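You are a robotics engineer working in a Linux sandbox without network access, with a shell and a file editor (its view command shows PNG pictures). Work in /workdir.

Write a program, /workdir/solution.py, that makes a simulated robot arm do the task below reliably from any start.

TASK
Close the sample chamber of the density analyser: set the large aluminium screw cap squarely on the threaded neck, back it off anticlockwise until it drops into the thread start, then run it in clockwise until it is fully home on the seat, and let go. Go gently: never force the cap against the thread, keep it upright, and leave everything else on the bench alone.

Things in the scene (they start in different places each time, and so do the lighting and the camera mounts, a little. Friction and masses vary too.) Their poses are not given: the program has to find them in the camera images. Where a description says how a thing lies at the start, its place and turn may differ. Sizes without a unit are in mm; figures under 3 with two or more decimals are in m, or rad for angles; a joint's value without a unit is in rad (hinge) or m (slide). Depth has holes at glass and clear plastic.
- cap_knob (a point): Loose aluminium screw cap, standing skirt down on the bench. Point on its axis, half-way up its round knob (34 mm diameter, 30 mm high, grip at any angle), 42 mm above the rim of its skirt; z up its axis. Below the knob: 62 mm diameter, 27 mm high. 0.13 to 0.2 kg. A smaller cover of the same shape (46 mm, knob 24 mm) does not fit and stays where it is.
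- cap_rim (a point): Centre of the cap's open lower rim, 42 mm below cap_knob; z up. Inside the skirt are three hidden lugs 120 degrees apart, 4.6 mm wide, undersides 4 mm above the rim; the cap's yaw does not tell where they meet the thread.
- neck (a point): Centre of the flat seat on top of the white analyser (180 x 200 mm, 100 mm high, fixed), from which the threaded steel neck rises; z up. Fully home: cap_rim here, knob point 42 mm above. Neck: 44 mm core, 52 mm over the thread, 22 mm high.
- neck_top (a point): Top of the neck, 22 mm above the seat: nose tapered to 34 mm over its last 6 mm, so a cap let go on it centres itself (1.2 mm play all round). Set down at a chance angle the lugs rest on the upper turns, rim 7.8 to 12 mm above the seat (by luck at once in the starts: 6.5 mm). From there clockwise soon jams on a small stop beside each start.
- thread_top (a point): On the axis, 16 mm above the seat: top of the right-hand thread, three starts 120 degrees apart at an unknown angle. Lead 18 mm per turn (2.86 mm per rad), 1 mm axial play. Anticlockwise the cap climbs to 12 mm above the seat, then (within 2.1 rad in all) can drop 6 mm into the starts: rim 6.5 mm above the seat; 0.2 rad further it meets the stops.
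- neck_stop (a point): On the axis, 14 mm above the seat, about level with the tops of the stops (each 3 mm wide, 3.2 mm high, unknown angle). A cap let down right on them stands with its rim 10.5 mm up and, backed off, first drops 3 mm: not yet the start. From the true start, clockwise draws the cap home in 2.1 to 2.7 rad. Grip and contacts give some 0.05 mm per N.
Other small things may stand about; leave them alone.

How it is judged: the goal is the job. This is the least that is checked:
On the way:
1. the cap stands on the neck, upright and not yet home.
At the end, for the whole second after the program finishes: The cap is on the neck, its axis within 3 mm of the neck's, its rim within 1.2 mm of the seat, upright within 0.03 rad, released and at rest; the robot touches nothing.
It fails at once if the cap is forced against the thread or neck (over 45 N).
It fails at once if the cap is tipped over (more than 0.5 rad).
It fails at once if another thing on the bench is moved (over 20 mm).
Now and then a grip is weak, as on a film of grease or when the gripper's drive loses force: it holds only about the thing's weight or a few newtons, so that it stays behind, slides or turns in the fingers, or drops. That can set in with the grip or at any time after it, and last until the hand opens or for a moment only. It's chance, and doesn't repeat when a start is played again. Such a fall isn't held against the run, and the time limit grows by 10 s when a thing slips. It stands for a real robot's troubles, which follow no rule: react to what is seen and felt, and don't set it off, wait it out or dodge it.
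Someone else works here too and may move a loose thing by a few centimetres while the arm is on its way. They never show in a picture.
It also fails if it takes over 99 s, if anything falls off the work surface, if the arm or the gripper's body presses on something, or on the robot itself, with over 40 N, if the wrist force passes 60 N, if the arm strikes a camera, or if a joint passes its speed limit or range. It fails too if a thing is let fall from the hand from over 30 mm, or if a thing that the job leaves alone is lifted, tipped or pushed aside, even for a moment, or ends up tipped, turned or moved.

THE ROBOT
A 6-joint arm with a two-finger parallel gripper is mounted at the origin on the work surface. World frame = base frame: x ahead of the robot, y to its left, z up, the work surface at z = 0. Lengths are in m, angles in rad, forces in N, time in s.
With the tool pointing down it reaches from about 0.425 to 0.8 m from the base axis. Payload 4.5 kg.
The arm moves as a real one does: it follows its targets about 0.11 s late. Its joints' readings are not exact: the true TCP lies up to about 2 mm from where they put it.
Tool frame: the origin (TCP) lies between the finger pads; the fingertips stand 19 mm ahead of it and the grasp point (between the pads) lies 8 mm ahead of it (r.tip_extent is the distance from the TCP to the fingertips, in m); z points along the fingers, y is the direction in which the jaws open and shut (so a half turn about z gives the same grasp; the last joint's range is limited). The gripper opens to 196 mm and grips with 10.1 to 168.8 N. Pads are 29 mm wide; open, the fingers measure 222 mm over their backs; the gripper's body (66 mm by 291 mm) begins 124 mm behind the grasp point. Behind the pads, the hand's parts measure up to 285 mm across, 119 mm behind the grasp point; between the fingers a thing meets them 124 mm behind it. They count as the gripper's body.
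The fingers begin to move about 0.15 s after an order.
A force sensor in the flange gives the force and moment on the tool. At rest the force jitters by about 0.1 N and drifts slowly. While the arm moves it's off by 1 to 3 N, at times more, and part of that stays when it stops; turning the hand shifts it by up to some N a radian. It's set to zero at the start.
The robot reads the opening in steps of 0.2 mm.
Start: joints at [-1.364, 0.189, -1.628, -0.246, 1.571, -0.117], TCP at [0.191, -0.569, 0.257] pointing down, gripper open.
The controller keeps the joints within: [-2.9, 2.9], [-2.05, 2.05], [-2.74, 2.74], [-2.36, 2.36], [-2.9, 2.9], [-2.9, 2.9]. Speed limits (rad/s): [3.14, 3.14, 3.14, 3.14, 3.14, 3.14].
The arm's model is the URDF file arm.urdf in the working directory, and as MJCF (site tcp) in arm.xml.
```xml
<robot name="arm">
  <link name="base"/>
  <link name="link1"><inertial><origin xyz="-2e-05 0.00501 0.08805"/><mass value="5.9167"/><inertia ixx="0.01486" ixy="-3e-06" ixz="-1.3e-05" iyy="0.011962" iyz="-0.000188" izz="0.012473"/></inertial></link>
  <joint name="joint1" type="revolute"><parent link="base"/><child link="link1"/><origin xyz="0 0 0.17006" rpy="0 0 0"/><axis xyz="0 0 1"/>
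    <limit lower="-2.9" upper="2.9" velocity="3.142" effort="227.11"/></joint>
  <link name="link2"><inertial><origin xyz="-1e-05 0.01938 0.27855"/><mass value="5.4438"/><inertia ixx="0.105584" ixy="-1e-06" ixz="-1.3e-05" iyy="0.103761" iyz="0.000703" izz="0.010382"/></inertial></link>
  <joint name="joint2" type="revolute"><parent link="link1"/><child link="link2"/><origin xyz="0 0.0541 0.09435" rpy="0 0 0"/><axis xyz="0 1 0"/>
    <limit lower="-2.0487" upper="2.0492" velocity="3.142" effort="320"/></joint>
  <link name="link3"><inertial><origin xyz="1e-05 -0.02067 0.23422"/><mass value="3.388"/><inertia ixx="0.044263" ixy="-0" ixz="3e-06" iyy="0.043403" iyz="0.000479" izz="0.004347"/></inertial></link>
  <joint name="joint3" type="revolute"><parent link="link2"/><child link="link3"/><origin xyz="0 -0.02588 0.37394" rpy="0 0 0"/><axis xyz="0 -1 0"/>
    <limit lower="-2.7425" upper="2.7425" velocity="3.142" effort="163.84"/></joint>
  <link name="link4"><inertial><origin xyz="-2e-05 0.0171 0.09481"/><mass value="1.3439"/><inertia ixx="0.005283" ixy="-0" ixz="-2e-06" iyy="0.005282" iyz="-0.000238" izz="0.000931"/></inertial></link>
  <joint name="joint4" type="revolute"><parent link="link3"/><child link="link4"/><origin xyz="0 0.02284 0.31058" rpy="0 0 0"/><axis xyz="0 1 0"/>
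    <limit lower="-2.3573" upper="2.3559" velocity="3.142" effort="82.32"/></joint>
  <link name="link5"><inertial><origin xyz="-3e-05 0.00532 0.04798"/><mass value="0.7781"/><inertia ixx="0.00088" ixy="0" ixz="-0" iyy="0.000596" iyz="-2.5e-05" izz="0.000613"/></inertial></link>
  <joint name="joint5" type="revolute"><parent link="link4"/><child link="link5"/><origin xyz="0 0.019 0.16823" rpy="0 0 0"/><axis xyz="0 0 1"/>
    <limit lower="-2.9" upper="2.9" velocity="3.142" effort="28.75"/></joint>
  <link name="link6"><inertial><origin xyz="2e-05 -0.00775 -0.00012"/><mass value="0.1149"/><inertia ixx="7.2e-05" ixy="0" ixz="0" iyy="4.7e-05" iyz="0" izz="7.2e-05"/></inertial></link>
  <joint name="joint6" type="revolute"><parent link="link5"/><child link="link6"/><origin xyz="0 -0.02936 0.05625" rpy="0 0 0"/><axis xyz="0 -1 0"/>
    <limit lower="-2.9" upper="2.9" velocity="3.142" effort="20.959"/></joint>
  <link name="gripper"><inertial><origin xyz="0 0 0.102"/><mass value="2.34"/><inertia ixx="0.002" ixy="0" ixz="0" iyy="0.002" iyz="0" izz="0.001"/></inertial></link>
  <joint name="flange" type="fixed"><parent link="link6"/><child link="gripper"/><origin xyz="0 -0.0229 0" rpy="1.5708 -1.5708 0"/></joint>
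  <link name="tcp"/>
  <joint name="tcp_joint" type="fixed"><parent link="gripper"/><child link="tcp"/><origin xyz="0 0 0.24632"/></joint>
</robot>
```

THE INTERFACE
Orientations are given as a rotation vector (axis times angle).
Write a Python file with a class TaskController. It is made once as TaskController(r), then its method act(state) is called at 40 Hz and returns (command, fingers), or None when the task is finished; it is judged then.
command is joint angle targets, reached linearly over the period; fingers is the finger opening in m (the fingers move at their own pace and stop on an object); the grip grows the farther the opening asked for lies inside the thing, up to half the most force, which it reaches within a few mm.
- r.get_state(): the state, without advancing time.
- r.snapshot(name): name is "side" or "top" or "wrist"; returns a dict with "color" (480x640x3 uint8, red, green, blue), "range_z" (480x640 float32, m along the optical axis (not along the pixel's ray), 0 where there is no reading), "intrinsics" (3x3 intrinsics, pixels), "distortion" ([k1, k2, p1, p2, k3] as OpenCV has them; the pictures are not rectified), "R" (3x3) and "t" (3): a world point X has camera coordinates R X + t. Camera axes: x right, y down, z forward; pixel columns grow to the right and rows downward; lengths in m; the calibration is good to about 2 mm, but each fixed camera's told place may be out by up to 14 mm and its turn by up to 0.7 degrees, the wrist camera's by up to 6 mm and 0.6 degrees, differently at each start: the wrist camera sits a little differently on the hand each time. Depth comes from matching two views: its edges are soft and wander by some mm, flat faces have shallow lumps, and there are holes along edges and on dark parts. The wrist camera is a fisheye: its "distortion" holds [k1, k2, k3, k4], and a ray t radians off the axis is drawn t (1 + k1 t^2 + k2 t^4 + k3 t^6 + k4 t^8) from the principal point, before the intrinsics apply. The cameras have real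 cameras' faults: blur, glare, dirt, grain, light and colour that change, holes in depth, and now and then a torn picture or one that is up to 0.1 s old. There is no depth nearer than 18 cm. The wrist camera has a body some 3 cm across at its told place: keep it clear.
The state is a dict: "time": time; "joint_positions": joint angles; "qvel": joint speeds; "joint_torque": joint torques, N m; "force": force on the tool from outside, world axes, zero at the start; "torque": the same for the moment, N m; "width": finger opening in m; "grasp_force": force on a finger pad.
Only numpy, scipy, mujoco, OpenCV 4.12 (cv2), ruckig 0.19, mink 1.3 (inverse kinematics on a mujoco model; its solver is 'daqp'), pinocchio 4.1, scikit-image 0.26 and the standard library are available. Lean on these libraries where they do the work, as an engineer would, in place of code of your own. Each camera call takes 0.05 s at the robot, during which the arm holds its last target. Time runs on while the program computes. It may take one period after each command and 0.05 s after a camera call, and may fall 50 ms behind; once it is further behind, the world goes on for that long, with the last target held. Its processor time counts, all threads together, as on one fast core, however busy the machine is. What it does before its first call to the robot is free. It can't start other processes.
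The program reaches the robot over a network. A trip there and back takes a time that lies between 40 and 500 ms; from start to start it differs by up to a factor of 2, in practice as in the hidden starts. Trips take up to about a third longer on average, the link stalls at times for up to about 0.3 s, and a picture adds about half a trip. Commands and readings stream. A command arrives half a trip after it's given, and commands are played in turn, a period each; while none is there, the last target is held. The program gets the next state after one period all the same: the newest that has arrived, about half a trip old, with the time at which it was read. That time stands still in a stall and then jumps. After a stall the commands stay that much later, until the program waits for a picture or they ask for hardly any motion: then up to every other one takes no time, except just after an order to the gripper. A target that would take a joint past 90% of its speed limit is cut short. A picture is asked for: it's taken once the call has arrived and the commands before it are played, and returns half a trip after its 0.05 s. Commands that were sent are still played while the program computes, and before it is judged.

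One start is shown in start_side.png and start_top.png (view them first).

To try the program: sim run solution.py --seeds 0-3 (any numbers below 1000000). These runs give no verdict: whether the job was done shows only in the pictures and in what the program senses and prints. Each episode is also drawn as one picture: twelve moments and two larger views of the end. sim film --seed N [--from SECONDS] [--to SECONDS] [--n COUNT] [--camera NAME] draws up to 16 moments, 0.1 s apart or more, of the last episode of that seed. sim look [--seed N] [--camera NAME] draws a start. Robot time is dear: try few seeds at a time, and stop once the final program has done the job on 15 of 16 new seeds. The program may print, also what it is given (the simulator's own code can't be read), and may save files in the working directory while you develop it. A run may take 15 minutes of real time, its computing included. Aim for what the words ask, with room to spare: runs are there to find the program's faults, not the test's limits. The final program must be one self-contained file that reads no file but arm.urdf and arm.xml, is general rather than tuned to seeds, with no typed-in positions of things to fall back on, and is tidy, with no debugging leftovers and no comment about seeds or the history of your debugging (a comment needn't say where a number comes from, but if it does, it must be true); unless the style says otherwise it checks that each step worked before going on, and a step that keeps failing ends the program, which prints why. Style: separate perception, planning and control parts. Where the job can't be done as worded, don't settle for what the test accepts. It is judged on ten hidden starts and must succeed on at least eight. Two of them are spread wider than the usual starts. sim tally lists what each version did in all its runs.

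View /workdir/start_side.png

View /workdir/start_top.png

```bash
cd /workdir; ls -la; cat arm.xml; sim --help; sim run --help; sim look --help; sim film --help; nproc
```

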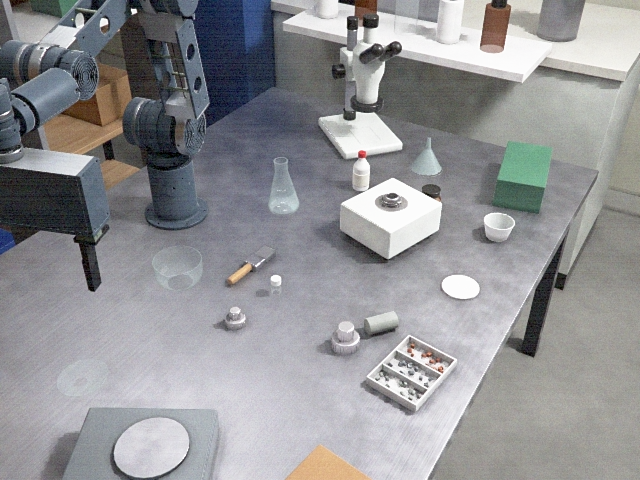

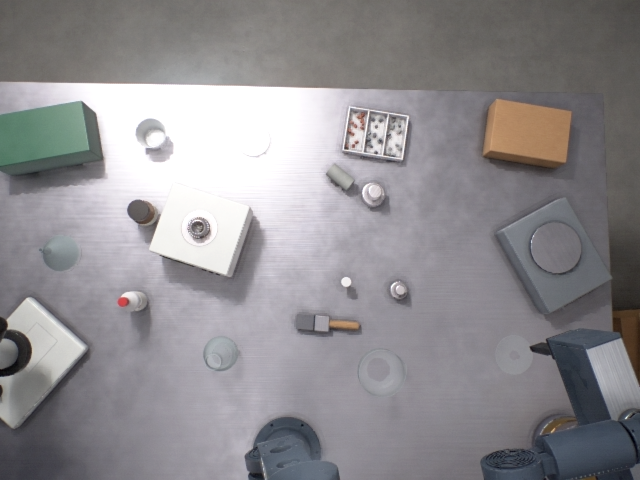

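```text
total 912
drwxr-xr-x  3 agent agent   4096 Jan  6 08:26 .
drwxr-xr-x 23 root  root    4096 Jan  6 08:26 ..
-rw-r--r--  1 agent agent   3059 Jan  1  1970 arm.urdf
-rw-r--r--  1 agent agent   2099 Jan  1  1970 arm.xml
drwxr-xr-x  2 agent agent   4096 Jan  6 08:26 pics
-rw-r--r--  1 agent agent 558806 Jan  1  1970 start_side.png
-rw-r--r--  1 agent agent 350059 Jan  1  1970 start_top.png
<mujoco model="arm">
  <compiler angle="radian" eulerseq="XYZ"/>
  <worldbody>
    <body name="link1" pos="0 0 0.17006" euler="0 0 0">
      <joint name="joint1" axis="0 0 1" range="-2.9 2.9" armature="1.38"/>
      <inertial pos="-2e-05 0.00501 0.08805" mass="5.9167" fullinertia="0.01486 0.011962 0.012473 -3e-06 -1.3e-05 -0.000188"/>
      <body name="link2" pos="0 0.0541 0.09435" euler="0 0 0">
        <joint name="joint2" axis="0 1 0" range="-2.0487 2.0492" armature="2.33"/>
        <inertial pos="-1e-05 0.01938 0.27855" mass="5.4438" fullinertia="0.105584 0.103761 0.010382 -1e-06 -1.3e-05 0.000703"/>
        <body name="link3" pos="0 -0.02588 0.37394" euler="0 0 0">
          <joint name="joint3" axis="0 -1 0" range="-2.7425 2.7425" armature="0.855"/>
          <inertial pos="1e-05 -0.02067 0.23422" mass="3.388" fullinertia="0.044263 0.043403 0.004347 -0 3e-06 0.000479"/>
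          <body name="link4" pos="0 0.02284 0.31058" euler="0 0 0">
            <joint name="joint4" axis="0 1 0" range="-2.3573 2.3559" armature="0.515"/>
            <inertial pos="-2e-05 0.0171 0.09481" mass="1.3439" fullinertia="0.005283 0.005282 0.000931 -0 -2e-06 -0.000238"/>
            <body name="link5" pos="0 0.019 0.16823" euler="0 0 0">
              <joint name="joint5" axis="0 0 1" range="-2.9 2.9" armature="0.165"/>
              <inertial pos="-3e-05 0.00532 0.04798" mass="0.7781" fullinertia="0.00088 0.000596 0.000613 0 -0 -2.5e-05"/>
              <body name="link6" pos="0 -0.02936 0.05625" euler="0 0 0">
                <joint name="joint6" axis="0 -1 0" range="-2.9 2.9" armature="0.117"/>
                <inertial pos="2e-05 -0.00775 -0.00012" mass="0.1149" fullinertia="7.2e-05 4.7e-05 7.2e-05 0 0 0"/>
                <body name="gripper" pos="0 -0.0229 0" euler="1.5708 -1.5708 0">
                  <inertial pos="0 0 0.102" mass="2.34" diaginertia="0.002 0.002 0.001"/>
                  <site name="tcp" pos="0 0 0.24632"/>
                </body>
              </body>
            </body>
          </body>
        </body>
      </body>
    </body>
  </worldbody>
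</mujoco>usage: sim [-h] {run,look,film,tally} ...

positional arguments:
  {run,look,film,tally}

options:
  -h, --help            show this help message and exit
usage: sim run [-h] [--seeds SEEDS] [--film] program

positional arguments:
  program

options:
  -h, --help     show this help message and exit
  --seeds SEEDS
  --film
usage: sim look [-h] [--seed SEED] [--camera CAMERA]

options:
  -h, --help       show this help message and exit
  --seed SEED
  --camera CAMERA
usage: sim film [-h] [--seed SEED] [--from START] [--to STOP] [--n N]
                [--camera CAMERA]

options:
  -h, --help       show this help message and exit
  --seed SEED
  --from START
  --to STOP
  --n N
  --camera CAMERA
4
```

```bash
cd /workdir; for s in 1 2 3 4 5 6; do sim look --seed $s --camera top; done; sim look --seed 1 --camera wrist; sim look --seed 1; ls pics; sim tally
```

```text
picture: /workdir/pics/look_1.png
picture: /workdir/pics/look_2.png
picture: /workdir/pics/look_3.png
picture: /workdir/pics/look_4.png
picture: /workdir/pics/look_5.png
picture: /workdir/pics/look_6.png
picture: /workdir/pics/look_7.png
picture: /workdir/pics/look_8.png
look_1.png
look_2.png
look_3.png
look_4.png
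look_5.png
look_6.png
look_7.png
look_8.png
no runs yet
```

```bash
cd /workdir; python3 -c "
import cv2,numpy as np
im=[cv2.imread(f'pics/look_{i}.png') for i in range(1,9)]
print([i.shape for i in im])
im=[cv2.resize(i,(640,480)) for i in im]
cv2.imwrite('pics/m.png',np.vstack([np.hstack(im[0:3]),np.hstack(im[3:6]),np.hstack(im[6:8]+[im[0]*0])]))"
```

View /workdir/pics/m.png

```text
[(480, 640, 3), (480, 640, 3), (480, 640, 3), (480, 640, 3), (480, 640, 3), (480, 640, 3), (480, 640, 3), (480, 640, 3)]
```

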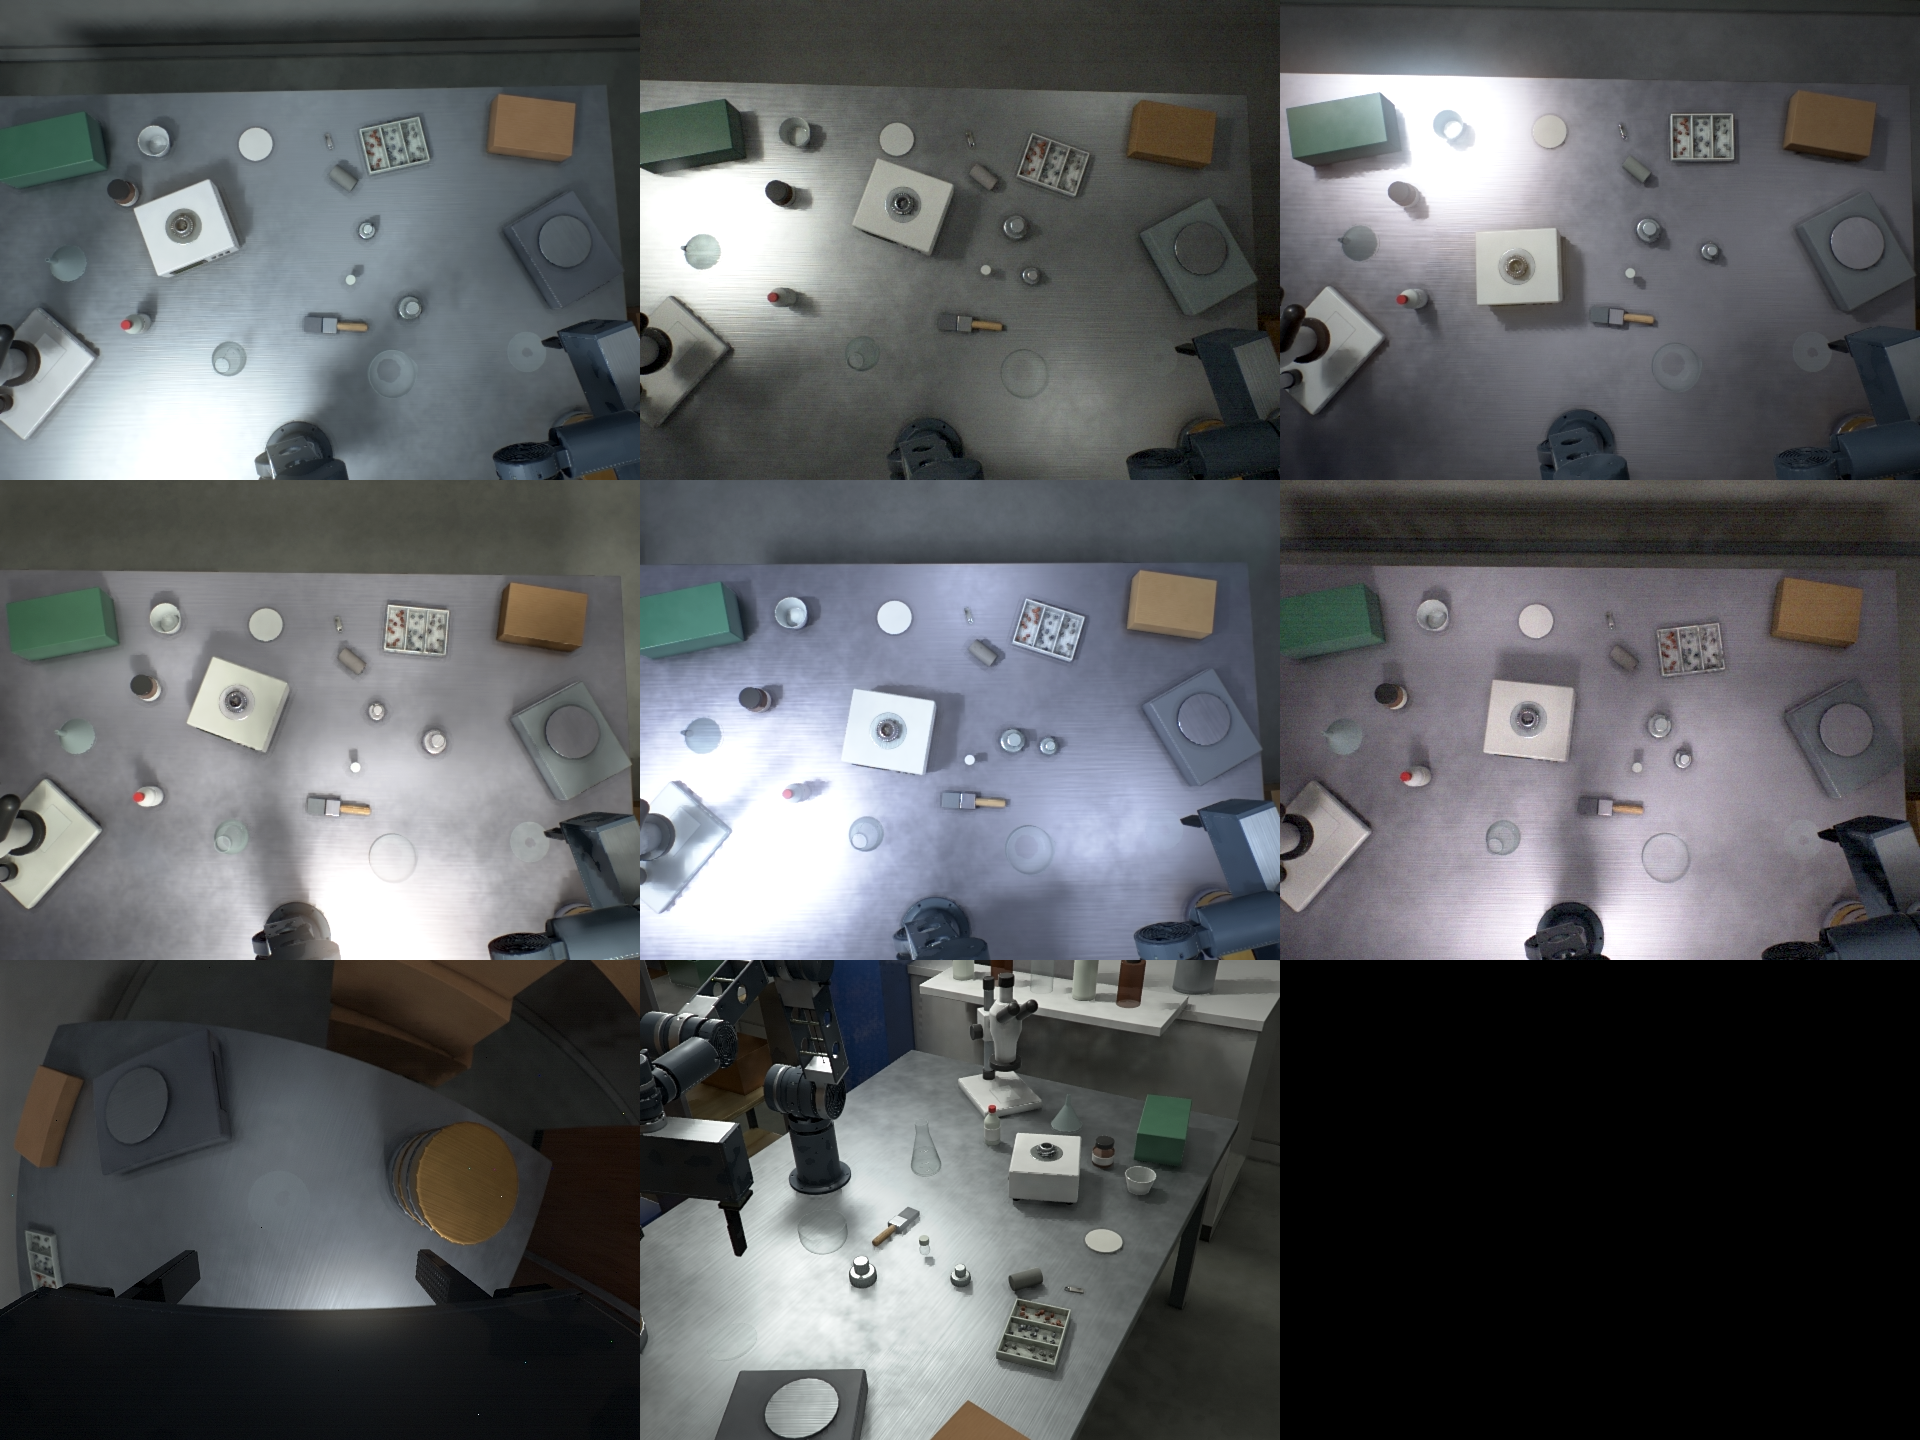

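```bash
cd /workdir; mkdir -p data; cat > probe0.py <<'E'
import numpy as np, pickle, os, time
class TaskController:
    def __init__(s,r): s.r=r
    def act(s,st):
        d={'st':st}
        for n in ('top','side','wrist'):
            d[n]=s.r.snapshot(n); print(n,s.r.get_state()['time'])
        k=len([f for f in os.listdir('data') if f.startswith('start')])
        fn=f'data/start_{k}_{os.getpid()}.pkl'
        pickle.dump(d,open(fn,'wb')); print(fn,st, [a for a in dir(s.r) if a[0]!='_'])
        return None
E
time sim run probe0.py --seeds 0-5; ls data
```

```text
seed 0: ran (2.04 s)
  peaks (forces smoothed over 0.04 s; joint_speed as a share of its limit): {'wrist_N': 0.03, 'joint_speed': 0.0}
  printed:
    top 0.1833
    side 0.4333
    wrist 0.675
    data/start_3_1422.pkl {'time': 0.0, 'joint_positions': array([-1.36401049,  0.18927692, -1.62875092, -0.24561702,  1.5708027 ,
           -0.11702725]), 'qvel': array([ 0.00040687, -0.00023762, -0.00074863,  0.00033831, -0.00069735,
            0.00016846]), 'joint_torque': array([ 3.14984122e-02, -3.72495511e+01,  2.92330226e+01, -8.24306220e+00,
           -2.76458026e-02,  1.60471444e-02]), 'force': array([0., 0., 0.]), 'torque': array([-5.53133737e-05, -7.78276840e-04,  4.70787754e-04]), 'grasp_force': 0.0, 'width': 0.196413} ['IKError', 'get_state', 'snapshot', 'tip_extent']
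seed 1: ran (1.77 s)
  peaks (forces smoothed over 0.04 s; joint_speed as a share of its limit): {'wrist_N': 0.03, 'joint_speed': 0.0}
  printed:
    top 0.125
    side 0.2833
    wrist 0.4417
    data/start_1_1423.pkl {'time': 0.0, 'joint_positions': array([-1.36399777,  0.18928857, -1.62876865, -0.24562968,  1.57080629,
           -0.11699362]), 'qvel': array([-3.75395636e-05,  7.56614869e-05, -6.53844936e-04,  5.79035657e-04,
            5.39306504e-04,  7.29206223e-04]), 'joint_torque': array([ 4.02036754e-02, -3.73021918e+01,  2.92528911e+01, -8.23710058e+00,
            1.67142814e-02,  3.73726585e-02]), 'force': array([0., 0., 0.]), 'torque': array([0.00902067, 0.00601343, 0.00339909]), 'grasp_force': 0.0, 'width': 0.196413} ['IKError', 'get_state', 'snapshot', 'tip_extent']
seed 2: ran (1.85 s)
  peaks (forces smoothed over 0.04 s; joint_speed as a share of its limit): {'wrist_N': 0.03, 'joint_speed': 0.0}
  printed:
    top 0.1417
    side 0.325
    wrist 0.5083
    data/start_2_1424.pkl {'time': 0.0, 'joint_positions': array([-1.36398066,  0.18928901, -1.62876047, -0.24561821,  1.57079246,
           -0.11698342]), 'qvel': array([-0.00011768, -0.00032558,  0.00030362,  0.00083765,  0.00022791,
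           -0.00030409]), 'joint_torque': array([ 3.16426240e-02, -3.73375775e+01,  2.92314538e+01, -8.24386247e+00,
           -2.40032446e-02, -2.89270085e-02]), 'force': array([0., 0., 0.]), 'torque': array([-0.00013848,  0.00131051,  0.00098824]), 'grasp_force': 0.0, 'width': 0.196413} ['IKError', 'get_state', 'snapshot', 'tip_extent']
seed 3: ran (1.97 s)
  peaks (forces smoothed over 0.04 s; joint_speed as a share of its limit): {'wrist_N': 0.03, 'joint_speed': 0.0}
  printed:
    top 0.1667
    side 0.3917
    wrist 0.6167
    data/start_0_1425.pkl {'time': 0.0, 'joint_positions': array([-1.36399299,  0.18928672, -1.62877317, -0.24561965,  1.57082341,
           -0.11700032]), 'qvel': array([-2.23516999e-04,  2.83471561e-04, -3.47263368e-05,  9.65582093e-04,
           -2.88452868e-04, -1.53170856e-04]), 'joint_torque': array([-1.95614963e-03, -3.73970289e+01,  2.92224101e+01, -8.19882541e+00,
           -5.05995701e-03, -5.76709261e-03]), 'force': array([0., 0., 0.]), 'torque': array([-0.00710147,  0.00111229,  0.00541363]), 'grasp_force': 0.0, 'width': 0.196413} ['IKError', 'get_state', 'snapshot', 'tip_extent']
seed 4: ran (1.93 s)
  peaks (forces smoothed over 0.04 s; joint_speed as a share of its limit): {'wrist_N': 0.03, 'joint_speed': 0.0}
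  printed:
    top 0.1583
    side 0.3667
    wrist 0.5833
    data/start_4_2123.pkl {'time': 0.0, 'joint_positions': array([-1.36399478,  0.18928911, -1.62876407, -0.24560946,  1.57080895,
           -0.11700118]), 'qvel': array([ 1.52690756e-05,  1.14554648e-04, -2.87852067e-04,  3.18920758e-04,
           -4.58113850e-04,  3.21330165e-04]), 'joint_torque': array([ 2.46417437e-02, -3.73687245e+01,  2.92222302e+01, -8.22794308e+00,
           -5.99040808e-02, -2.19777102e-02]), 'force': array([0., 0., 0.]), 'torque': array([ 0.00125975, -0.00235614,  0.0110256 ]), 'grasp_force': 0.0, 'width': 0.196413} ['IKError', 'get_state', 'snapshot', 'tip_extent']
seed 5: ran (2.0 s)
  peaks (forces smoothed over 0.04 s; joint_speed as a share of its limit): {'wrist_N': 0.03, 'joint_speed': 0.0}
  printed:
    top 0.175
    side 0.4083
    wrist 0.6417
    data/start_5_2126.pkl {'time': 0.0, 'joint_positions': array([-1.36399203,  0.18927563, -1.62876737, -0.24563904,  1.57081136,
           -0.11701716]), 'qvel': array([ 2.60135717e-04,  6.40619645e-04, -4.18369711e-04,  3.21888709e-05,
            3.65713067e-05,  1.58355228e-04]), 'joint_torque': array([ 2.86125144e-02, -3.74422991e+01,  2.91820219e+01, -8.20944060e+00,
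           -7.06783903e-02,  1.86790179e-02]), 'force': array([0., 0., 0.]), 'torque': array([-0.01061094, -0.00373198, -0.00090526]), 'grasp_force': 0.0, 'width': 0.196413} ['IKError', 'get_state', 'snapshot', 'tip_extent']
6 run
start_0_1425.pkl
start_1_1423.pkl
start_2_1424.pkl
start_3_1422.pkl
start_4_2123.pkl
start_5_2126.pkl

real	0m13.304s
user	0m0.030s
sys	0m0.013s
```

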